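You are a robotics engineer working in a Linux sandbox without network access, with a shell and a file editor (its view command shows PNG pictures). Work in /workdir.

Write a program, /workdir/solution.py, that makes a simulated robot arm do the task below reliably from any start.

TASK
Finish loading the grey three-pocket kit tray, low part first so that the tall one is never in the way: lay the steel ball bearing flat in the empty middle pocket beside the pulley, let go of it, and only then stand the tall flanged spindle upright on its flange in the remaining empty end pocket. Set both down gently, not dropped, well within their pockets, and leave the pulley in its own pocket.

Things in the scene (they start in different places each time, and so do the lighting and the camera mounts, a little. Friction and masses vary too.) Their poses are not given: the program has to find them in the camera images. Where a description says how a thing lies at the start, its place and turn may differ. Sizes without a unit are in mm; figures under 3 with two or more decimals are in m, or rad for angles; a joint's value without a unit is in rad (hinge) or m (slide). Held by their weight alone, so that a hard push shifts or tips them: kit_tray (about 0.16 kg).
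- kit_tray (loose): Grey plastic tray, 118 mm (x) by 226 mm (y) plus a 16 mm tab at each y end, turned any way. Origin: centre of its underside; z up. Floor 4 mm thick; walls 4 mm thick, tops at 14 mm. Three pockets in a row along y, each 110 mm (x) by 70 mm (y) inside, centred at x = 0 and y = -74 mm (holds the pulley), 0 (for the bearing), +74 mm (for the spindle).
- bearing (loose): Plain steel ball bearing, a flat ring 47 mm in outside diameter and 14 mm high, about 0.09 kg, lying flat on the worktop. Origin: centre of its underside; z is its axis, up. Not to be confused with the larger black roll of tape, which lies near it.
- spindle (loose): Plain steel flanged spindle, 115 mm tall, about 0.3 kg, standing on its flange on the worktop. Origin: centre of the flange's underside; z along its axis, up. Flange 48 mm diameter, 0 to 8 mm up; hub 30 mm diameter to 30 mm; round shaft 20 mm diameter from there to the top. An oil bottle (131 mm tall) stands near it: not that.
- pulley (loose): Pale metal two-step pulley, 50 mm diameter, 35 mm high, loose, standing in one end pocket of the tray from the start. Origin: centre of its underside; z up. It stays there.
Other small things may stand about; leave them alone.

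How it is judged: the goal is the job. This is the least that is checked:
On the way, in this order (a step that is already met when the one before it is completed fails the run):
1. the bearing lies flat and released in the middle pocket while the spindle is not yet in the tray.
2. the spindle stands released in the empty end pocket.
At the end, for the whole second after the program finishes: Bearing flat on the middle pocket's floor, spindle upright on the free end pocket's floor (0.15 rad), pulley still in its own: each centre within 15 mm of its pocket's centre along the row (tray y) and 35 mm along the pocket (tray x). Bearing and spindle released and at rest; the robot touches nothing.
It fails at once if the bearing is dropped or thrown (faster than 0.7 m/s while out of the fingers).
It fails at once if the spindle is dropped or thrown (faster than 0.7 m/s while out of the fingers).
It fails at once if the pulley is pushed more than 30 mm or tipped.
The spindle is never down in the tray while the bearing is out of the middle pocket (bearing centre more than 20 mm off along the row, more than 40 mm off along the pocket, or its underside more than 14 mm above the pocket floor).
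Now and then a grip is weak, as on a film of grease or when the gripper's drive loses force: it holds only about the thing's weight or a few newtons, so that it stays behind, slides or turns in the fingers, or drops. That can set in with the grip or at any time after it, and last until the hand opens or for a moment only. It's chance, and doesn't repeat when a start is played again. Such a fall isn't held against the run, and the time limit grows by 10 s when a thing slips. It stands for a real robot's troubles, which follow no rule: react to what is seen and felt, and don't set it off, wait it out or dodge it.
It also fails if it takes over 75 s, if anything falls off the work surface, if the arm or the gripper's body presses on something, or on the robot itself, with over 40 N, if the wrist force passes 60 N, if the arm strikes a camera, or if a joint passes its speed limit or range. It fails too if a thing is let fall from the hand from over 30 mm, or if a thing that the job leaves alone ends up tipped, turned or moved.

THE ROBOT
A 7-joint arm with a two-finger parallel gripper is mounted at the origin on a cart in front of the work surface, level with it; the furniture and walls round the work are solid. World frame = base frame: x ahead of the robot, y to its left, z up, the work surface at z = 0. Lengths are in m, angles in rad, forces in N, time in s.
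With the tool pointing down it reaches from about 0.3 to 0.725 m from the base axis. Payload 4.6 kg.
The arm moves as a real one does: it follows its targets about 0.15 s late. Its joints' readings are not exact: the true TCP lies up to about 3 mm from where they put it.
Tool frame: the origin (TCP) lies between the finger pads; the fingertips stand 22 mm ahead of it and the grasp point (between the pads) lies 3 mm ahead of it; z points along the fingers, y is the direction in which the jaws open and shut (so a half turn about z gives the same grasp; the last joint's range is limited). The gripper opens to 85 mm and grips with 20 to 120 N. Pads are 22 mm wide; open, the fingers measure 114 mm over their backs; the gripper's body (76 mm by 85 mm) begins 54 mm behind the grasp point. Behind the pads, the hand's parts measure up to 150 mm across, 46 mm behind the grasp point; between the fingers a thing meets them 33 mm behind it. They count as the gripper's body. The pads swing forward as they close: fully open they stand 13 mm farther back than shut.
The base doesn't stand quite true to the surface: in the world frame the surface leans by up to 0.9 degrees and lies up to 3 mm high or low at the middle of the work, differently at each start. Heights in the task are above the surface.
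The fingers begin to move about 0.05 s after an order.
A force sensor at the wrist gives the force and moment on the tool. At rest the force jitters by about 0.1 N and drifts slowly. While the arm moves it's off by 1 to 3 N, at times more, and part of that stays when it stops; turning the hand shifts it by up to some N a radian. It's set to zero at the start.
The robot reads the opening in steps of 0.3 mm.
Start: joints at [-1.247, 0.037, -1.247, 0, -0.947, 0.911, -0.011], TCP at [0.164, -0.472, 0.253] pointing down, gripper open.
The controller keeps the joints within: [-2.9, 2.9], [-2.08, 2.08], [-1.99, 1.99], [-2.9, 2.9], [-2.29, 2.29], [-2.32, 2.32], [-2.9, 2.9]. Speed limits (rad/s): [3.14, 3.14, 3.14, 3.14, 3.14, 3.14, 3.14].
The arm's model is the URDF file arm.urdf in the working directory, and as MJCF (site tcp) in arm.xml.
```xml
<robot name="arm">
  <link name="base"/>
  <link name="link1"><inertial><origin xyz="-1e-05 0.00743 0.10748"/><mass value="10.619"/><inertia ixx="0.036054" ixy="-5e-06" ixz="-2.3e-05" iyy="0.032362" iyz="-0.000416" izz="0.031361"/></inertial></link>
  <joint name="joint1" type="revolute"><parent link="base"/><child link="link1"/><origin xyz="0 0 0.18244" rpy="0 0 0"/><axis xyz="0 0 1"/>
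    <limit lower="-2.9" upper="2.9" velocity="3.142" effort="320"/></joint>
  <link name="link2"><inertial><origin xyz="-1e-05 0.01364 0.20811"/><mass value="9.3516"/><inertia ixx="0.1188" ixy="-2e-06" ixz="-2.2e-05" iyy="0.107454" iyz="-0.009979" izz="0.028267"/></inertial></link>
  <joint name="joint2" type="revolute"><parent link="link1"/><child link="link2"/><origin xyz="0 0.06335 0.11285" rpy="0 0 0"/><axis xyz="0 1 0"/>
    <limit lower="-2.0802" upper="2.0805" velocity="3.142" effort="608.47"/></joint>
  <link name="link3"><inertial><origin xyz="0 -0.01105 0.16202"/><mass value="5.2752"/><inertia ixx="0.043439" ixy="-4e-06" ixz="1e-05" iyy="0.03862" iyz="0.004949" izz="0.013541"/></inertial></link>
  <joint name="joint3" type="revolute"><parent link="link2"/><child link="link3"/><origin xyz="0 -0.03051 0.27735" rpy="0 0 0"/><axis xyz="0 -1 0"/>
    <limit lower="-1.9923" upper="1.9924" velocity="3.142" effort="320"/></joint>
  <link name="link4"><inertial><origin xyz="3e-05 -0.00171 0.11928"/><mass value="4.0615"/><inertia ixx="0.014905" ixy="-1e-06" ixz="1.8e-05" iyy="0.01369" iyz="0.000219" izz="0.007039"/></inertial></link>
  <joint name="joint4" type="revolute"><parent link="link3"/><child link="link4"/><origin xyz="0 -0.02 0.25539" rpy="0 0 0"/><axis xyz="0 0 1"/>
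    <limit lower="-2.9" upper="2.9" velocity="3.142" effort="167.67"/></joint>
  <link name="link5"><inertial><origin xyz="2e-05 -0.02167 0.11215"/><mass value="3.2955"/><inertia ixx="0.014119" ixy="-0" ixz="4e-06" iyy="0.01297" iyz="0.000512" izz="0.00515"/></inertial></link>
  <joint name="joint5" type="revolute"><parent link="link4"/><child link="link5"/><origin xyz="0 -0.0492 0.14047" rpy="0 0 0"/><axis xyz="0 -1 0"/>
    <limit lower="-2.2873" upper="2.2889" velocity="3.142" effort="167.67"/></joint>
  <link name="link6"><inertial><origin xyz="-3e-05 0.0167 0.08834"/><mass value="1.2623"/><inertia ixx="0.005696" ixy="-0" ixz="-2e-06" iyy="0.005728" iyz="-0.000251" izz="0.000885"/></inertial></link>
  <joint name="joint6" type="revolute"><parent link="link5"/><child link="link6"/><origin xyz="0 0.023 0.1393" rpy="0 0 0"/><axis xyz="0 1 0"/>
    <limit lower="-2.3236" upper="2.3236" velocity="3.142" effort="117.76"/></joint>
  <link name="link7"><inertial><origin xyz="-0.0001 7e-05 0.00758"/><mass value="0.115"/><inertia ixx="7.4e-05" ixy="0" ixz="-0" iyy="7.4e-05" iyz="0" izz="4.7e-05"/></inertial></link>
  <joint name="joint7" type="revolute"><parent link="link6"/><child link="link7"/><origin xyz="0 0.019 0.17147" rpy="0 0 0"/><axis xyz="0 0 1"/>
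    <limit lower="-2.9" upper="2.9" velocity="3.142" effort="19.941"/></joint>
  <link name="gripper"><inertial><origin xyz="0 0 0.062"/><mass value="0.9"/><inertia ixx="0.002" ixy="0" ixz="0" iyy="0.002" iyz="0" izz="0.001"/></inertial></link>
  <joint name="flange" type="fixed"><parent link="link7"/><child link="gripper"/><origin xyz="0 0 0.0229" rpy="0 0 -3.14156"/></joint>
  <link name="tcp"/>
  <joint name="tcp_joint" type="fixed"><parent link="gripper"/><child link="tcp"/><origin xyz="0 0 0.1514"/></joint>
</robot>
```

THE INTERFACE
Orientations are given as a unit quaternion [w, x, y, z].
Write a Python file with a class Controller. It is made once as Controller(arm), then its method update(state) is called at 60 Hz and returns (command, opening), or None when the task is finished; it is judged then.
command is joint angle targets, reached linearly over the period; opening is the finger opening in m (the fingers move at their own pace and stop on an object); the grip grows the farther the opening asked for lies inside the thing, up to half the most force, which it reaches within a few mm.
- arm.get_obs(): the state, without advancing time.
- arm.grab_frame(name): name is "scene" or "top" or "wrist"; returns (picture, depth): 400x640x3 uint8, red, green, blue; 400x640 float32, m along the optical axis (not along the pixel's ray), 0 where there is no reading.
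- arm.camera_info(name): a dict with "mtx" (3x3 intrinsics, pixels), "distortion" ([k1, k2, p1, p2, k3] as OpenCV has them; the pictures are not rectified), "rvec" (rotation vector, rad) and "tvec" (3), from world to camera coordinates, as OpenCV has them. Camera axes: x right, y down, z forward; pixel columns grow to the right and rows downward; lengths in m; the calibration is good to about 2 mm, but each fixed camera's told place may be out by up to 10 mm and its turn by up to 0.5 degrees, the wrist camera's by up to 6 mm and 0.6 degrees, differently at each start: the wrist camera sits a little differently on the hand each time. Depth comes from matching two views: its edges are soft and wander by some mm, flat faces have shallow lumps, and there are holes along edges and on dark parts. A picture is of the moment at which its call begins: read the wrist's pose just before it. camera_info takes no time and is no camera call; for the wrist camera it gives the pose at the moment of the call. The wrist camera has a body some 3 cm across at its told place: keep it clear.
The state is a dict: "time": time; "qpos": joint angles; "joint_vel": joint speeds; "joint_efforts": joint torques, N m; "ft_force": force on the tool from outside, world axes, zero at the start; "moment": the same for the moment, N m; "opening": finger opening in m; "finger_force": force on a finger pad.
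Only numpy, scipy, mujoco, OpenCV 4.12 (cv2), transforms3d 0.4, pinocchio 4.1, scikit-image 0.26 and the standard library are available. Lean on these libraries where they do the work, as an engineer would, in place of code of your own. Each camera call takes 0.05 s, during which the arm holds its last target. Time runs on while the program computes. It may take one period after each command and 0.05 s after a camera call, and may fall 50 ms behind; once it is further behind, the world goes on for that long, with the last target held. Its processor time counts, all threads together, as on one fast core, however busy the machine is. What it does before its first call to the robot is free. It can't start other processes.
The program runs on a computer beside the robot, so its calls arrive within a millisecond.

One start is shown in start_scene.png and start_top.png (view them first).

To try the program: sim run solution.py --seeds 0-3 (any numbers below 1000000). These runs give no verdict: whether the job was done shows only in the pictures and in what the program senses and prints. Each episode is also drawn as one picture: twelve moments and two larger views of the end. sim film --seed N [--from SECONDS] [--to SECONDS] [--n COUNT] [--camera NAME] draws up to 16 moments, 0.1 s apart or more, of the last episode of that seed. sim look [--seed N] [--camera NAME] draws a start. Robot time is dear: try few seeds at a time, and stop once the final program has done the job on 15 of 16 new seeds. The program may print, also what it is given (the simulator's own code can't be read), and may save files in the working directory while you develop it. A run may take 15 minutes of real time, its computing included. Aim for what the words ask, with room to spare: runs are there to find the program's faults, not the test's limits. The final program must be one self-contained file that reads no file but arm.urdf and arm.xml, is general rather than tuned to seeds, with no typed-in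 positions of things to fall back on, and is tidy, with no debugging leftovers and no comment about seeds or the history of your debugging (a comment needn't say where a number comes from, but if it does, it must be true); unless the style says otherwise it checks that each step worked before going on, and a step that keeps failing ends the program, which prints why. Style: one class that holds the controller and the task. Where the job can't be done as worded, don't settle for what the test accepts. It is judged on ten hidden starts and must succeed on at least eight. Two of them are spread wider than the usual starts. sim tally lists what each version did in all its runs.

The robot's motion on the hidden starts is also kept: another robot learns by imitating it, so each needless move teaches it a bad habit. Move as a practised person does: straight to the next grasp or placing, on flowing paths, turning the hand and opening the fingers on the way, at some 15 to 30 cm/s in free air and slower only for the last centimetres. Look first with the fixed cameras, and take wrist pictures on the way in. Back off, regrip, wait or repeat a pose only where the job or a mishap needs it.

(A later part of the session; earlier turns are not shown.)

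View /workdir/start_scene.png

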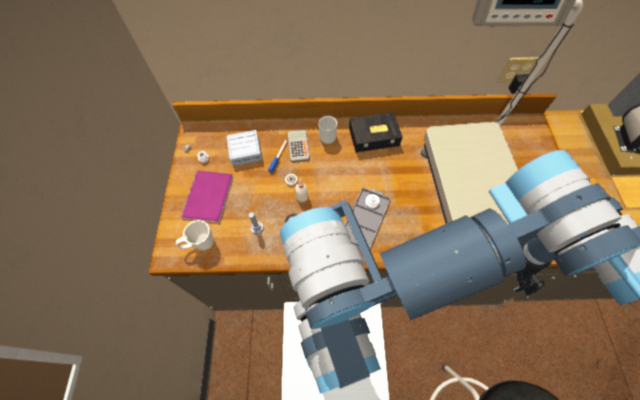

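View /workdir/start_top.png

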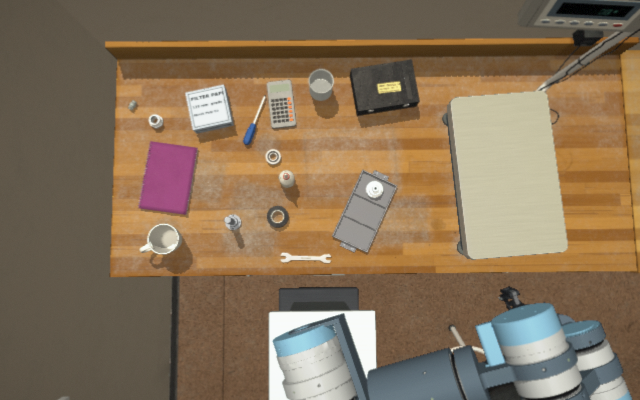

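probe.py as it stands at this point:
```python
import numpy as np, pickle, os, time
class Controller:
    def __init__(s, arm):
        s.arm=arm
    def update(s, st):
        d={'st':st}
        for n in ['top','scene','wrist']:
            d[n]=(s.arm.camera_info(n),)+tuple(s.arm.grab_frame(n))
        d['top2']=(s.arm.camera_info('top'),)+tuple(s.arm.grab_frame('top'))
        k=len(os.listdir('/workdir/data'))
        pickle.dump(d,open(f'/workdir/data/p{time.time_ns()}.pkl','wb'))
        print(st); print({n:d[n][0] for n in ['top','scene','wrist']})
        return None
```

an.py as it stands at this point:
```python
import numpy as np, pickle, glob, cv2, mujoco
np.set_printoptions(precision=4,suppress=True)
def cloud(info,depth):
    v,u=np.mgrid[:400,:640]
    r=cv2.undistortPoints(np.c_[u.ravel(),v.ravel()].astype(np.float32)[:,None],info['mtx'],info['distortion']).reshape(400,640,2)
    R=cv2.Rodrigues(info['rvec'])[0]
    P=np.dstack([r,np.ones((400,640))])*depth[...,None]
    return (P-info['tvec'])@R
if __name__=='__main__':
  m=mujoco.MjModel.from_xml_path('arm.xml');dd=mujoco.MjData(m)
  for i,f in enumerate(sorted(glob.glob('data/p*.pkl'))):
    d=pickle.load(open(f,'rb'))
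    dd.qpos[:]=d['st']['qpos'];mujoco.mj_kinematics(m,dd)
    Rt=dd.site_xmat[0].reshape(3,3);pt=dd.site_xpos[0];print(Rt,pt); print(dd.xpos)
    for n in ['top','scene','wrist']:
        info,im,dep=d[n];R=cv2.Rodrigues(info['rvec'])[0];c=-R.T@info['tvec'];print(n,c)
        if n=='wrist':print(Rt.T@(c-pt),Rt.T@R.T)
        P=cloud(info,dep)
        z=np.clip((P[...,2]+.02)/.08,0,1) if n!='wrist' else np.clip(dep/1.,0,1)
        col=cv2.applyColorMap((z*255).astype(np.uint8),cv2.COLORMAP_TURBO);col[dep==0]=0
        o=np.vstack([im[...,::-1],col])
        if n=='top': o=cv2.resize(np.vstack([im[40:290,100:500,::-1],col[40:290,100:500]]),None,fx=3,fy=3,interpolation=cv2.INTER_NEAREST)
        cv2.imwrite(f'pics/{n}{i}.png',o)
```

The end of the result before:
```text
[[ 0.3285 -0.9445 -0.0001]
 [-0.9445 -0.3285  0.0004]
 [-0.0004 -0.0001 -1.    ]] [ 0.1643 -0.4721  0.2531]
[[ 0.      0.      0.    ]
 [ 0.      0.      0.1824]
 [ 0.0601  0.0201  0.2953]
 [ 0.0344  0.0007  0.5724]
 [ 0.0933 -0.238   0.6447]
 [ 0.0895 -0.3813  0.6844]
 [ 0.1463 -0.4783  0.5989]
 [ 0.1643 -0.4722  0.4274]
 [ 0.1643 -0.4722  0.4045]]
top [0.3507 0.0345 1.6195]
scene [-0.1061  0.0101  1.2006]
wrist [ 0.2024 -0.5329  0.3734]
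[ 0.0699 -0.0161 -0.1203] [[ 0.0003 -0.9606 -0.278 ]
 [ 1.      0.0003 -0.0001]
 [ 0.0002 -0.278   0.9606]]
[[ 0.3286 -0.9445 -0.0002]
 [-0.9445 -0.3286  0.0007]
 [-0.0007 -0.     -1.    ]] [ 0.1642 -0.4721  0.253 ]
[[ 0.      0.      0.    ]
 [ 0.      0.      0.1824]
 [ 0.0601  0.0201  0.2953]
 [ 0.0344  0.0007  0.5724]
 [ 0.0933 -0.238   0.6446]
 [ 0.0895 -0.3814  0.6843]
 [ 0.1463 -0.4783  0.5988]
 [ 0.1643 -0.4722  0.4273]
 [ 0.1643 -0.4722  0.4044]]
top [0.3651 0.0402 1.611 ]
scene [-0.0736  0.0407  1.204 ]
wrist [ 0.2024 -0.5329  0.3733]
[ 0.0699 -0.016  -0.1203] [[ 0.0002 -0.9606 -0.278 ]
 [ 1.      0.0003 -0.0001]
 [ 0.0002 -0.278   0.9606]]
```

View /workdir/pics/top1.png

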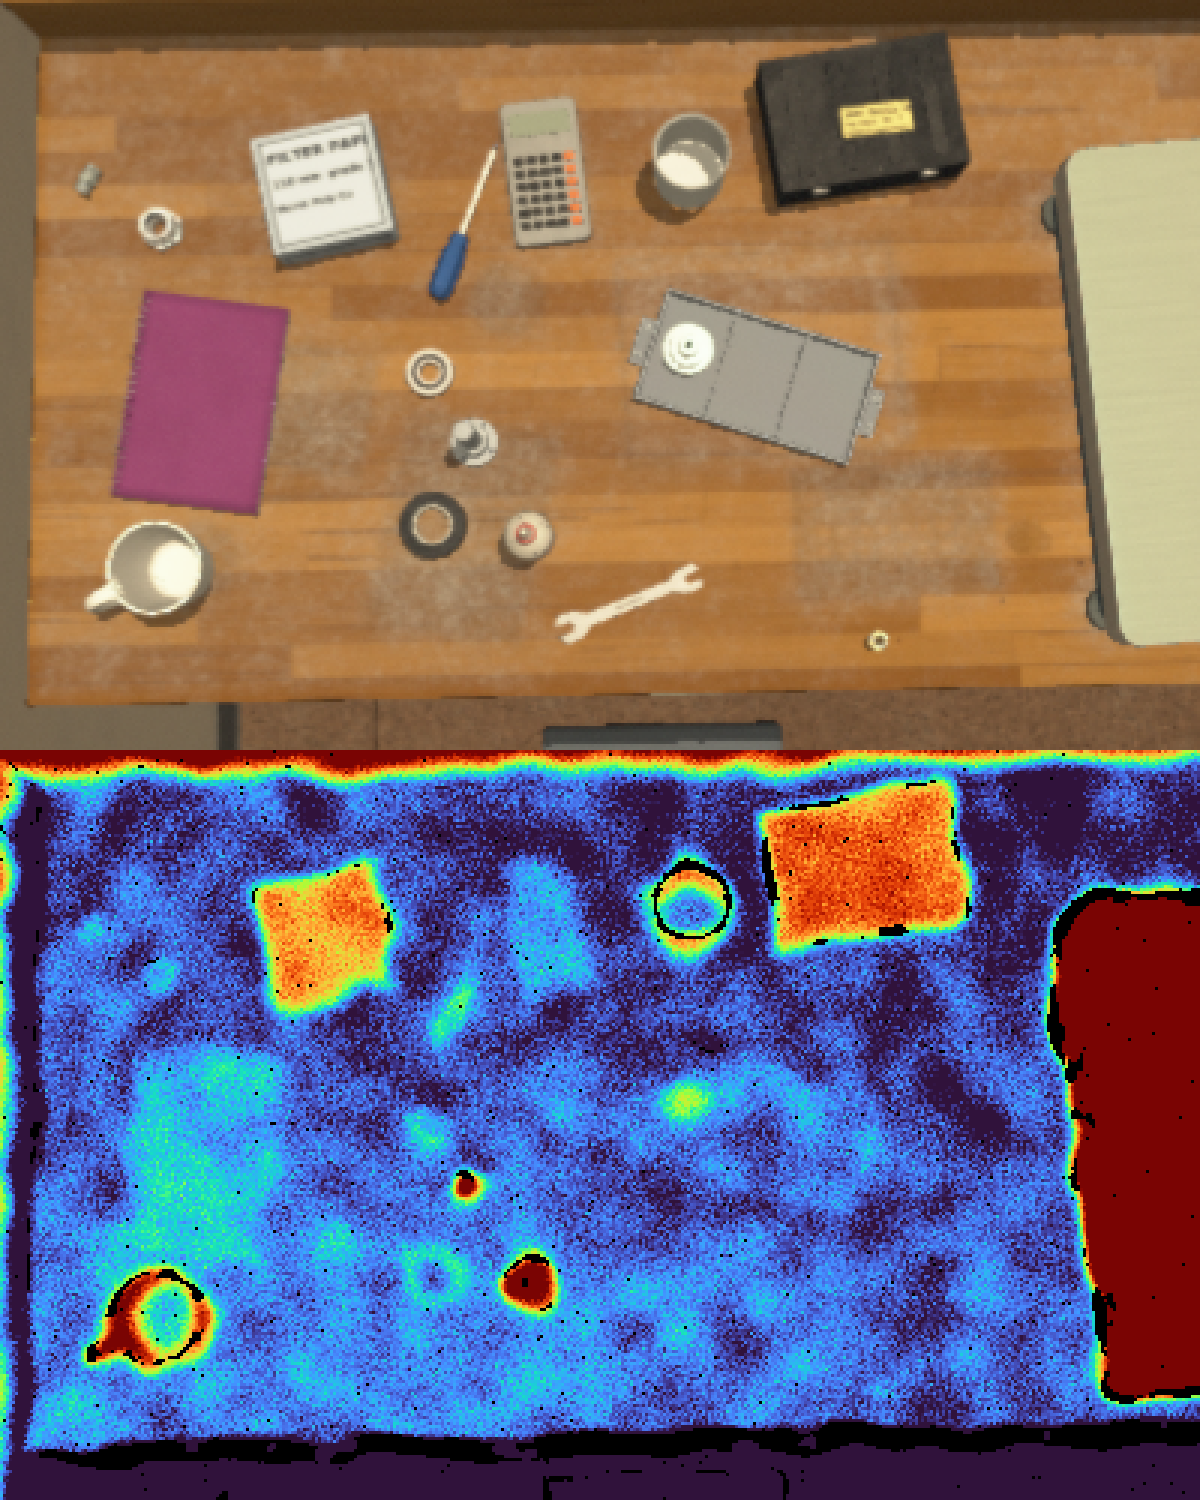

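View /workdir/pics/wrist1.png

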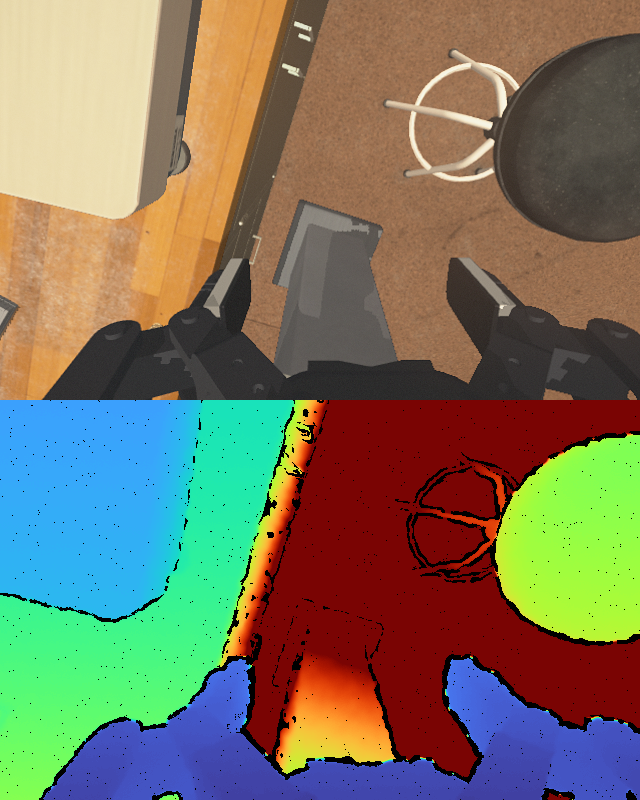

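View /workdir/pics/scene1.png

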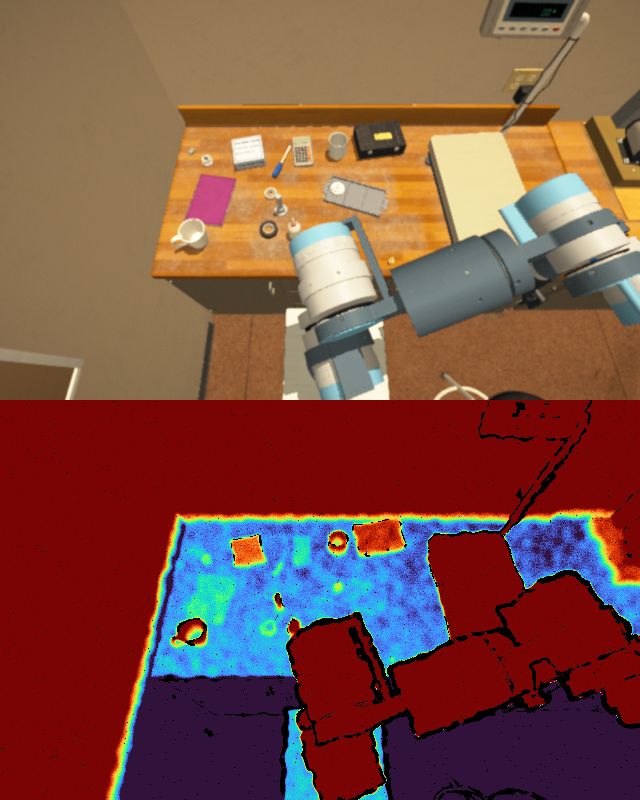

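```bash
cd /workdir; sed -i '/print(st)/d' probe.py; sim run probe.py --seeds 2-13 | tail -2; cat > an2.py <<'E'
from an import *
ims=[];zs=[];ws=[]
for i,f in enumerate(sorted(glob.glob('data/p*.pkl'))):
    d=pickle.load(open(f,'rb'))
    info,im,dep=d['top'];P=cloud(info,dep)
    z=np.clip((P[...,2]+.02)/.16,0,1);col=cv2.applyColorMap((z*255).astype(np.uint8),cv2.COLORMAP_TURBO);col[dep==0]=0
    ims.append(im[90:290,180:480,::-1]);zs.append(col[90:290,180:480]);ws.append(d['wrist'][1][230:350,170:530,::-1])
    print(i,np.std((d['top2'][2]-dep)[100:250,200:450][(d['top2'][2]*dep)[100:250,200:450]>0]),np.median(P[100:250,200:450,2]),P[100:250,480:540,2].mean())
def grid(a,n):
    a=a+[a[0]*0]*(-len(a)%n);return np.vstack([np.hstack(a[i:i+n]) for i in range(0,len(a),n)])
cv2.imwrite('pics/a.png',cv2.resize(grid(ims,4),None,fx=1.6,fy=1.6,interpolation=cv2.INTER_CUBIC));cv2.imwrite('pics/b.png',cv2.resize(grid(zs,4),None,fx=1.6,fy=1.6));cv2.imwrite('pics/c.png',cv2.resize(grid(ws,3),None,fx=1.7,fy=1.7))
E
python an2.py
```

View /workdir/pics/a.png

View /workdir/pics/b.png

View /workdir/pics/c.png

```text
  peaks (forces smoothed over 0.04 s; joint_speed as a share of its limit): {'wrist_N': 0.04, 'joint_speed': 0.0}
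12 run
0 0.006340003 -0.002939803841591394 0.1451090624763095
1 0.0065516434 -0.010452165468288425 0.12504596433883555
2 0.006540717 0.0014885785277610017 0.13445733482265326
3 0.006581837 0.007846792667550163 0.14723619948319588
4 0.0066224528 -0.01234681718765896 0.11958036195741038
5 0.0064671976 -0.0014204488046018933 0.13782407142425906
6 0.0065028225 0.003073555148139729 0.14262424863121367
7 0.006212472 0.009031068579420962 0.13939083828669746
8 0.006560498 0.009881903676356881 0.14990867147335282
9 0.006579704 -0.001324868810755182 0.1367240015735188
10 0.0065317885 -0.0006104539111465687 0.16742442741099986
11 0.0065814443 0.01762020280987909 0.15144178658270216
12 0.0067066085 0.000698161630926086 0.16463017304093702
13 0.006313495 0.0033449223918149834 0.13896353431435837
```

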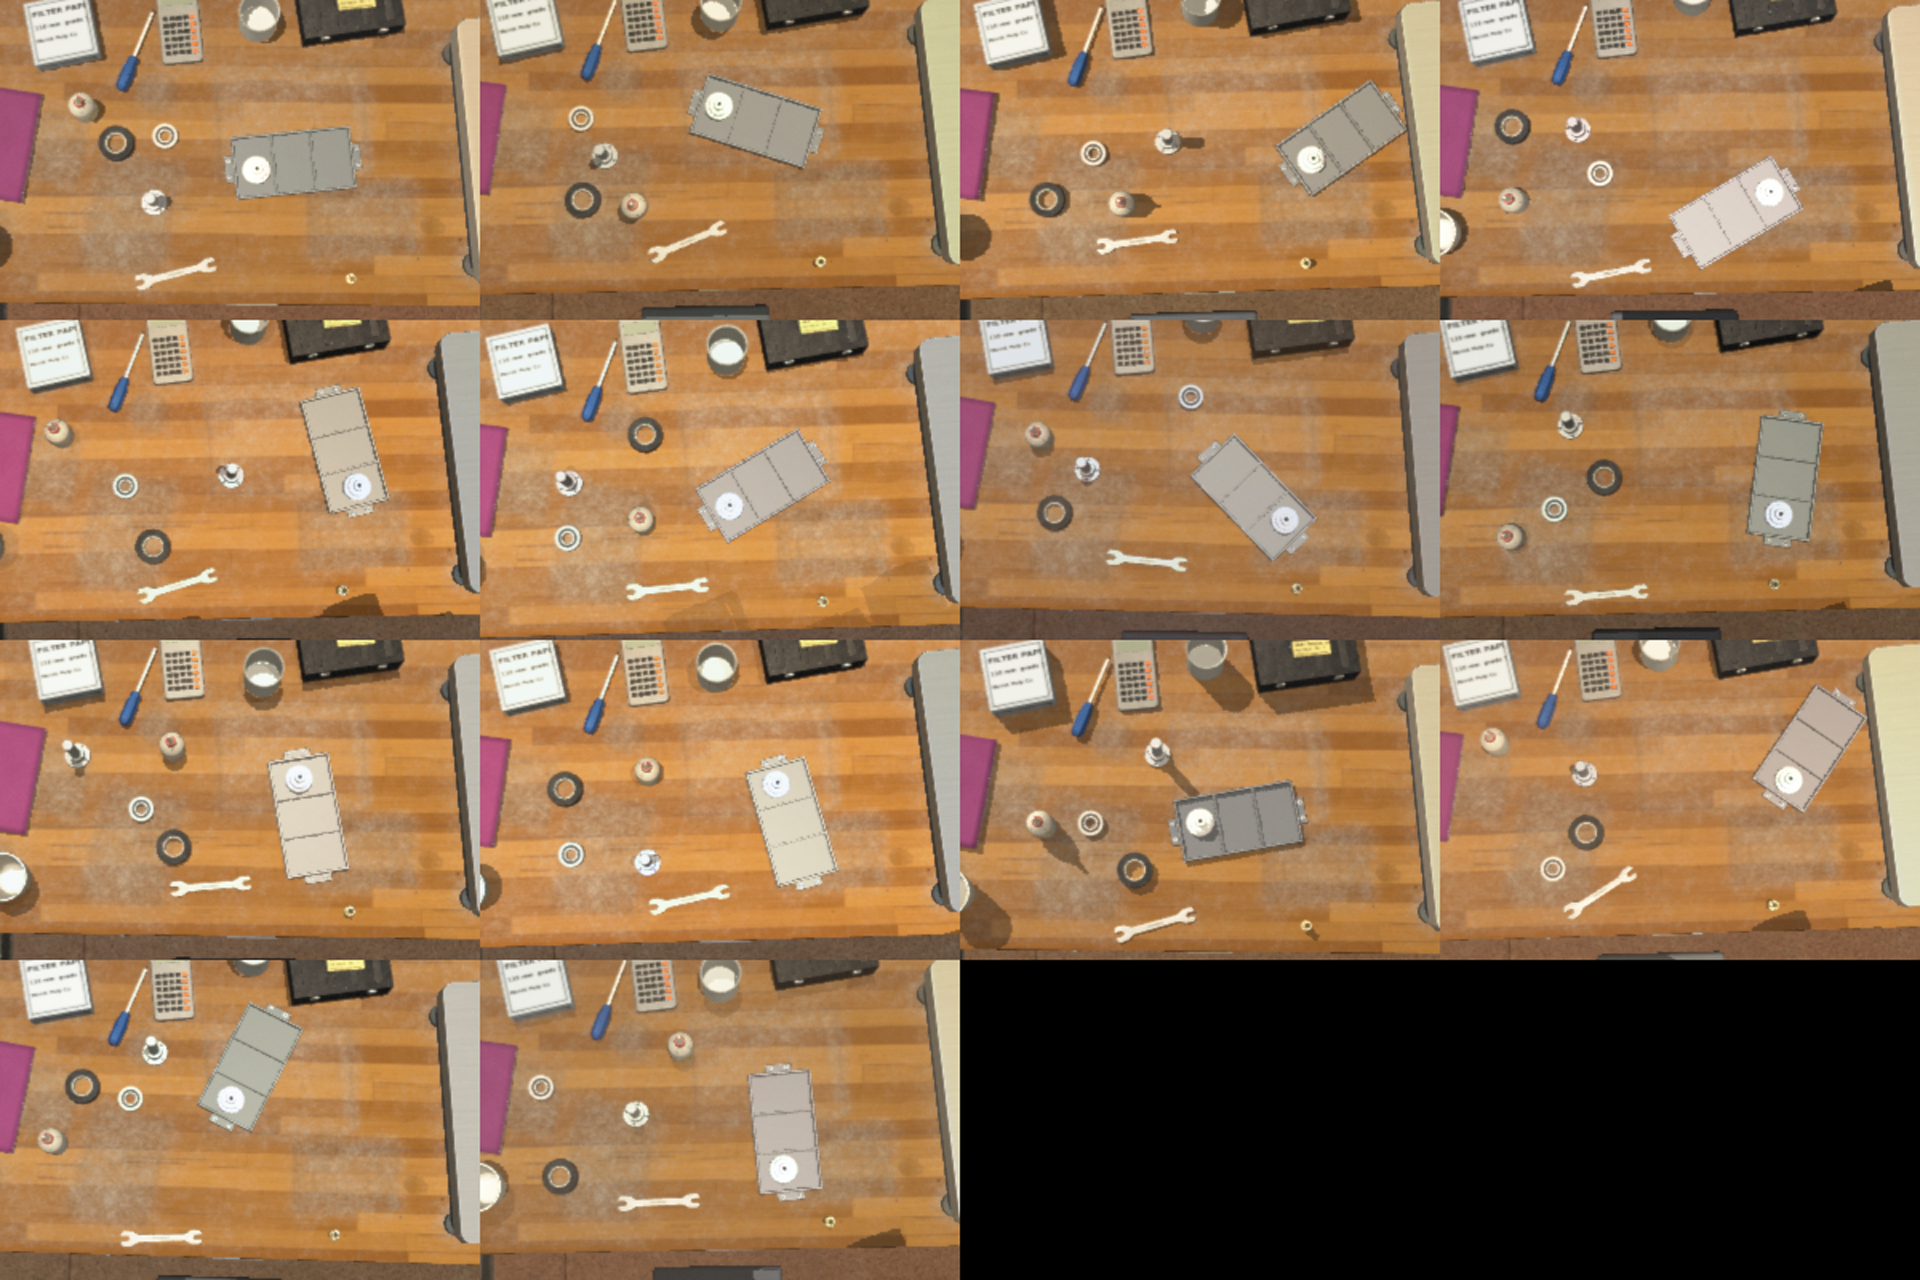

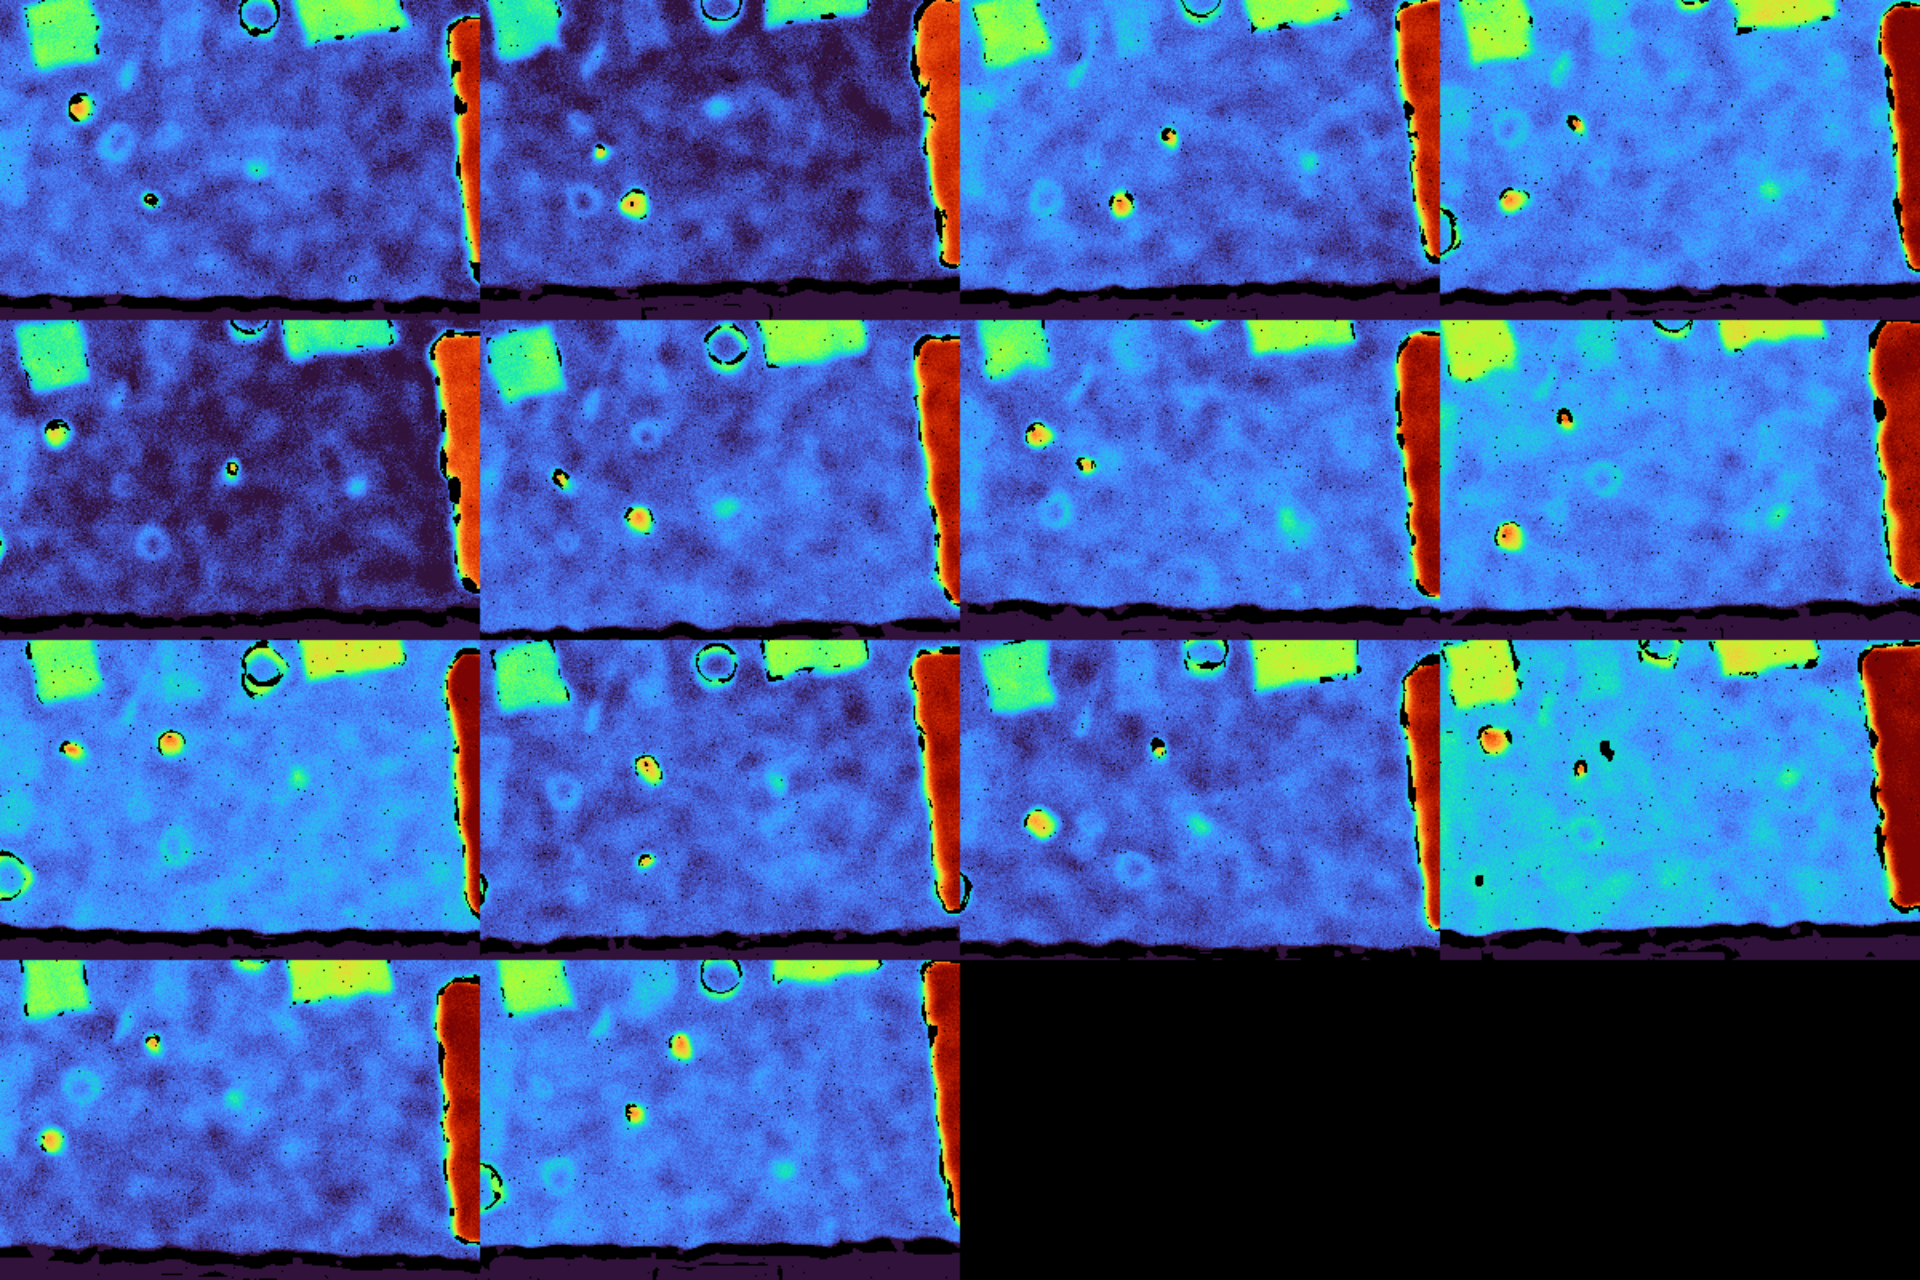

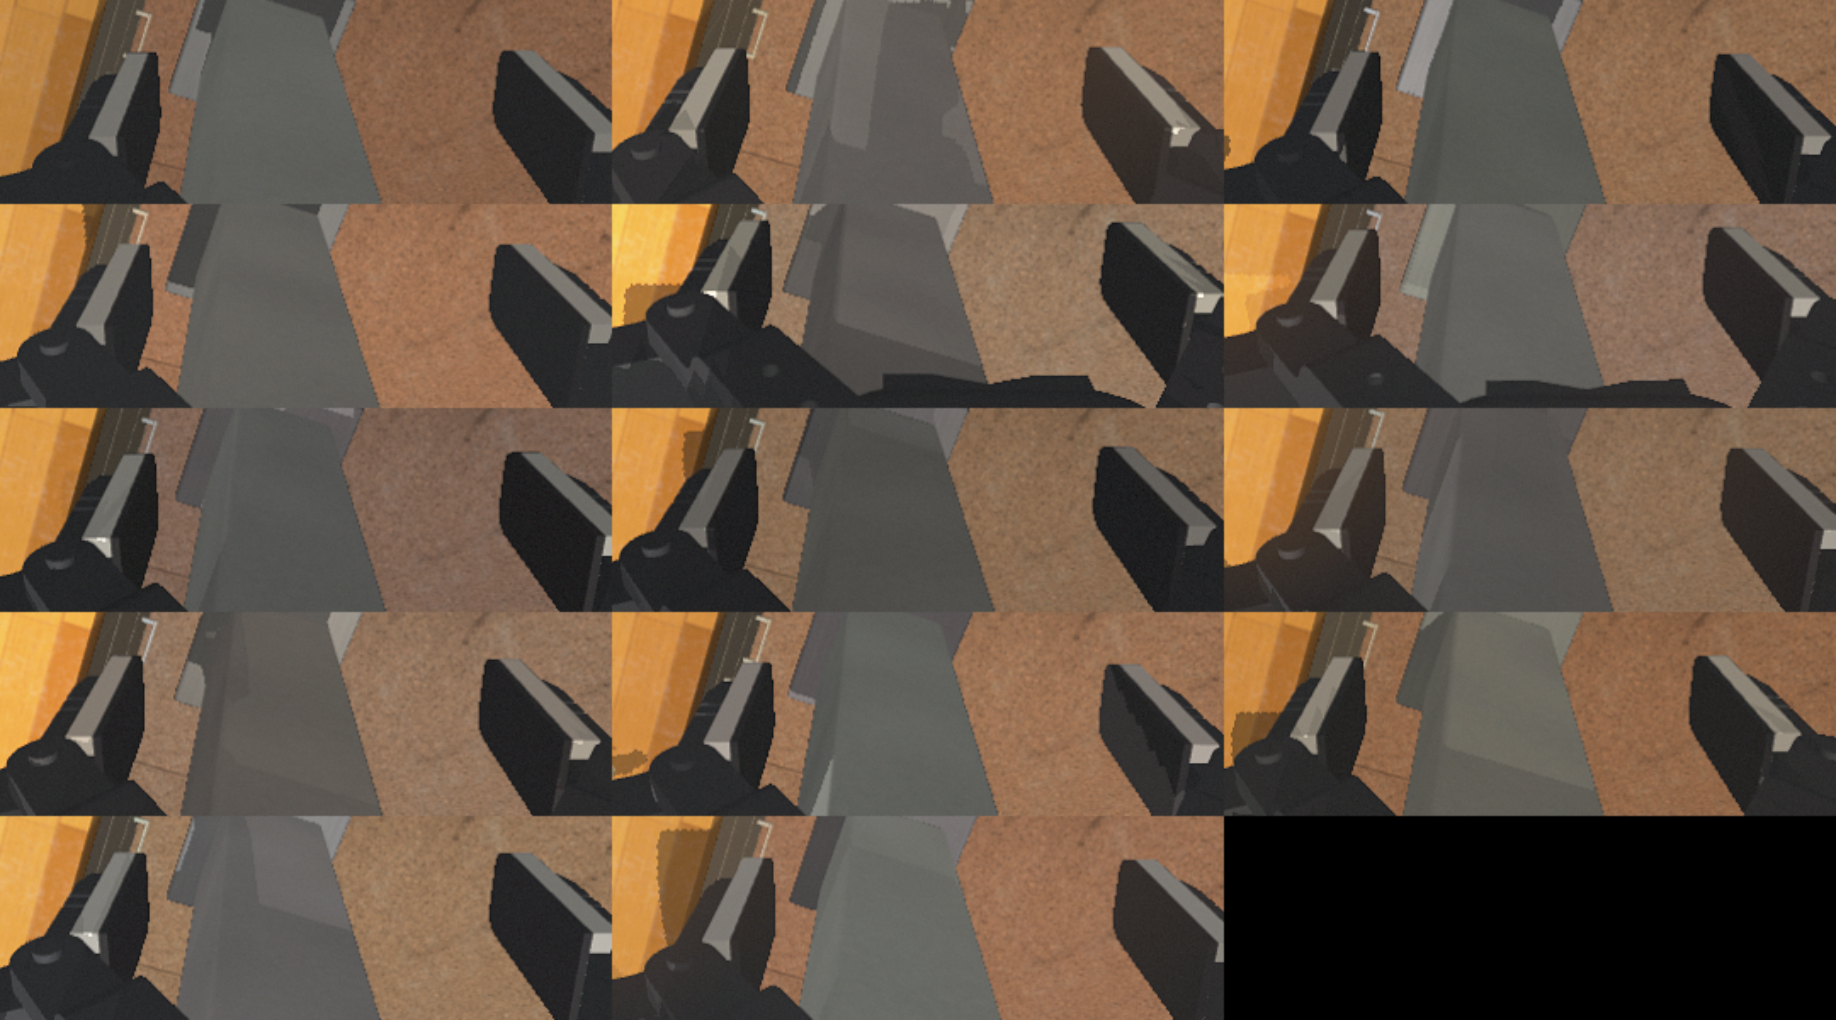

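```bash
cd /workdir; cat > top_proto.py <<'E'
from an import *
from scipy import ndimage
import time
CELL=.002; X0,Y0=.2,-.65; NX,NY=350,650
def proj(info,P): 
    R=cv2.Rodrigues(info['rvec'])[0];c=P@R.T+info['tvec'];n=c[...,:2]/c[...,2:]
    n=n*(1+info['distortion'][0]*(n**2).sum(-1,keepdims=True))
    return (n*info['mtx'][0,0]+info['mtx'][:2,2]).astype(np.float32)
def plane(P):
    A=np.c_[P[:,:2],np.ones(len(P))];c=np.array([0,0,np.median(P[:,2])])
    for t in (.03,.015,.01,.01):
        k=abs(A@c-P[:,2])<t;c=np.linalg.lstsq(A[k],P[k,2],rcond=None)[0]
    return c
outs=[]
for i,f in enumerate(sorted(glob.glob('data/p*.pkl'))):
    d=pickle.load(open(f,'rb'));info,im,dep=d['top'];P=cloud(info,dep)
    r=np.hypot(P[...,0],P[...,1]);k=(dep>0)&(r<.8)&(P[...,0]>.3)&(abs(P[...,2])<.05)
    c=plane(P[k][::5]);H=P[...,2]-P[...,:2]@c[:2]-c[2]
    gx,gy=np.meshgrid(X0+CELL*np.arange(NX),Y0+CELL*np.arange(NY),indexing='ij')
    uv=proj(info,np.dstack([gx,gy,gx*c[0]+gy*c[1]+c[2]+.012]))
    o=cv2.remap(im,uv,None,cv2.INTER_LINEAR).astype(np.float32)
    g=o.min(2)/(o.max(2)+1); 
    Hf=np.where(dep>0,H,0).astype(np.float32)
    lab,n=ndimage.label((Hf>.045)|((dep==0)&ndimage.binary_dilation(Hf>.03,iterations=2)))
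    s=''
    for j,sl in enumerate(ndimage.find_objects(lab)):
        m=(lab==j+1);mm=m&(dep>0)
        if mm.sum()>2 and m.sum()<600:
            p=P[mm].mean(0)
            if np.hypot(*p[:2])<.85 and p[0]>.25: s+=f' [{p[0]:.2f} {p[1]:.2f} A{m.sum()} v{mm.sum()} h{Hf[mm].max()*1e3:.0f}]'
    print(i,c,s)
    outs.append(np.hstack([o[...,::-1],np.dstack([g*255]*3)])[30:300].astype(np.uint8))
cv2.imwrite('pics/a.png',np.vstack([outs[i] for i in (2,3,4,8,10,11)]))
d=pickle.load(open(sorted(glob.glob('data/p*.pkl'))[5],'rb'))
cv2.imwrite('pics/b.png',cv2.resize(d['wrist'][1][220:400,170:530,::-1],None,fx=5,fy=5,interpolation=cv2.INTER_NEAREST))
E
python top_proto.py
```

View /workdir/pics/a.png

View /workdir/pics/b.png

```text
0 [ 0.0037  0.0126 -0.0057]  [0.84 -0.04 A125 v55 h65] [0.78 -0.02 A62 v8 h52] [0.78 0.29 A9 v9 h52] [0.78 0.28 A8 v3 h53] [0.77 0.33 A20 v20 h57] [0.77 0.28 A3 v3 h50] [0.74 0.35 A316 v315 h59] [0.77 0.28 A3 v3 h50] [0.76 0.29 A3 v3 h49] [0.75 0.30 A12 v12 h53] [0.73 0.29 A10 v10 h52] [0.62 0.29 A170 v118 h102] [0.45 0.17 A52 v11 h81] [0.37 0.53 A322 v208 h89] [0.36 0.46 A80 v29 h59]
1 [-0.0141  0.0081 -0.003 ]  [0.81 -0.02 A128 v62 h63] [0.76 -0.01 A78 v32 h55] [0.76 0.35 A3 v3 h50] [0.74 0.34 A3 v3 h48] [0.73 0.35 A4 v4 h49] [0.73 0.33 A3 v3 h47] [0.72 0.34 A8 v8 h51] [0.51 0.21 A49 v38 h96] [0.41 0.15 A243 v203 h104] [0.38 0.53 A446 v313 h85]
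2 [ 0.0111  0.0144 -0.0049]  [0.77 0.34 A521 v518 h61] [0.79 -0.00 A34 v7 h51] [0.79 0.30 A4 v4 h46] [0.74 0.35 A3 v3 h51] [0.73 0.39 A9 v5 h51] [0.72 0.38 A6 v5 h48] [0.72 0.35 A8 v8 h50] [0.72 0.34 A3 v3 h51] [0.55 0.04 A78 v45 h91] [0.43 0.14 A169 v137 h102] [0.38 0.52 A414 v247 h88]
3 [0.0128 0.0011 0.0008]  [0.80 -0.04 A33 v20 h56] [0.77 0.33 A4 v4 h48] [0.70 0.36 A3 v3 h51] [0.57 0.17 A63 v34 h96] [0.43 0.29 A159 v137 h101] [0.37 0.47 A394 v304 h81] [0.37 0.40 A61 v12 h56]
4 [ 0.0014  0.0133 -0.0134]  [0.80 -0.03 A76 v31 h62] [0.61 0.33 A169 v124 h93] [0.53 0.00 A71 v36 h98] [0.41 0.50 A531 v315 h84]
5 [-0.008   0.0017  0.0029]  [0.80 -0.05 A99 v58 h60] [0.76 0.31 A561 v559 h64] [0.78 0.34 A5 v5 h53] [0.74 -0.04 A79 v37 h59] [0.76 0.37 A3 v3 h47] [0.74 0.34 A11 v11 h49] [0.74 0.35 A3 v3 h48] [0.72 0.37 A3 v3 h48] [0.71 0.36 A42 v41 h56] [0.53 0.27 A77 v35 h93] [0.46 0.13 A201 v171 h103] [0.38 0.50 A388 v323 h80] [0.39 0.43 A89 v15 h56] [0.37 0.44 A3 v3 h48]
6 [-0.0054  0.0003  0.0058]  [0.81 -0.02 A51 v31 h56] [0.75 0.35 A517 v510 h62] [0.79 0.30 A3 v3 h51] [0.79 0.31 A4 v4 h50] [0.78 0.30 A9 v8 h52] [0.77 0.29 A5 v5 h52] [0.76 0.30 A3 v3 h52] [0.75 0.30 A7 v7 h52] [0.74 0.38 A4 v4 h49] [0.58 0.28 A180 v149 h101] [0.53 0.19 A74 v48 h95] [0.39 0.49 A418 v281 h93]
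7 [ 0.0189  0.0152 -0.0012]  [0.84 -0.03 A137 v82 h70] [0.76 0.34 A3 v3 h47] [0.75 0.30 A4 v4 h53] [0.74 0.35 A5 v4 h52] [0.74 0.30 A4 v4 h49] [0.74 0.34 A5 v5 h51] [0.61 0.17 A74 v38 h97] [0.39 0.53 A405 v232 h82] [0.41 0.27 A213 v182 h99]
8 [-0.0063 -0.0038  0.0132]  [0.80 -0.03 A91 v47 h64] [0.79 -0.06 A15 v15 h54] [0.75 0.34 A250 v246 h58] [0.78 0.33 A3 v3 h49] [0.77 0.29 A6 v6 h50] [0.73 -0.03 A97 v31 h61] [0.75 0.37 A6 v6 h52] [0.75 0.29 A3 v3 h50] [0.62 0.14 A170 v137 h96] [0.61 0.32 A95 v75 h98] [0.37 0.47 A303 v188 h85] [0.37 0.39 A4 v4 h50] [0.37 0.40 A5 v5 h54]
9 [-0.0047  0.0003  0.0008]  [0.81 -0.02 A94 v43 h59] [0.74 -0.03 A24 v8 h52] [0.74 -0.02 A3 v3 h55] [0.58 0.11 A213 v171 h102] [0.41 0.12 A55 v35 h88] [0.37 0.48 A454 v312 h83]
10 [ 0.0005 -0.0018 -0.0016]  [0.83 -0.01 A144 v87 h64] [0.76 0.35 A530 v527 h62] [0.79 0.30 A22 v22 h52] [0.78 0.31 A6 v6 h52] [0.77 -0.00 A88 v43 h59] [0.75 0.31 A3 v3 h48] [0.75 0.32 A3 v3 h48] [0.75 0.29 A3 v3 h47] [0.74 0.31 A4 v4 h49] [0.72 0.30 A100 v100 h56] [0.72 0.32 A5 v5 h52] [0.72 0.37 A3 v3 h52] [0.71 0.31 A6 v6 h48] [0.71 0.37 A3 v3 h48] [0.70 0.33 A3 v3 h50] [0.70 0.32 A3 v3 h49] [0.70 0.36 A5 v5 h51] [0.61 0.07 A54 v31 h97] [0.47 0.28 A235 v215 h100] [0.35 0.48 A378 v250 h84]
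11 [-0.0069  0.0169  0.0214]  [0.84 -0.00 A154 v91 h63] [0.77 0.30 A382 v336 h61] [0.77 0.01 A43 v19 h56] [0.77 -0.01 A6 v5 h50] [0.77 0.33 A8 v8 h49] [0.76 0.36 A9 v9 h51] [0.76 0.34 A4 v4 h47] [0.76 0.31 A5 v4 h51] [0.74 0.32 A15 v15 h49] [0.74 0.38 A6 v6 h52] [0.75 0.37 A4 v4 h48] [0.75 0.37 A5 v5 h54] [0.74 0.37 A3 v3 h47] [0.73 0.38 A11 v11 h53] [0.72 0.34 A4 v4 h51] [0.71 0.37 A3 v3 h47] [0.71 0.36 A4 v4 h48] [0.62 0.31 A215 v172 h93] [0.57 0.15 A48 v19 h87] [0.38 0.54 A378 v239 h83] [0.37 0.46 A111 v50 h68]
12 [ 0.0199  0.0017 -0.0106]  [0.82 -0.02 A51 v38 h58] [0.76 0.37 A395 v380 h58] [0.76 0.31 A168 v168 h58] [0.77 0.33 A6 v6 h53] [0.73 0.32 A4 v4 h51] [0.65 0.15 A68 v47 h92] [0.47 0.33 A153 v141 h100] [0.37 0.54 A396 v286 h85]
13 [-0.003   0.009   0.0048]  [0.82 -0.01 A109 v64 h63] [0.77 0.30 A3 v3 h51] [0.76 0.30 A14 v14 h56] [0.76 0.29 A3 v3 h50] [0.75 -0.02 A3 v3 h47] [0.75 0.29 A4 v4 h51] [0.74 -0.01 A5 v5 h49] [0.74 0.29 A7 v7 h54] [0.64 0.07 A162 v150 h99] [0.52 0.15 A99 v71 h95] [0.40 0.47 A414 v282 h79]
```

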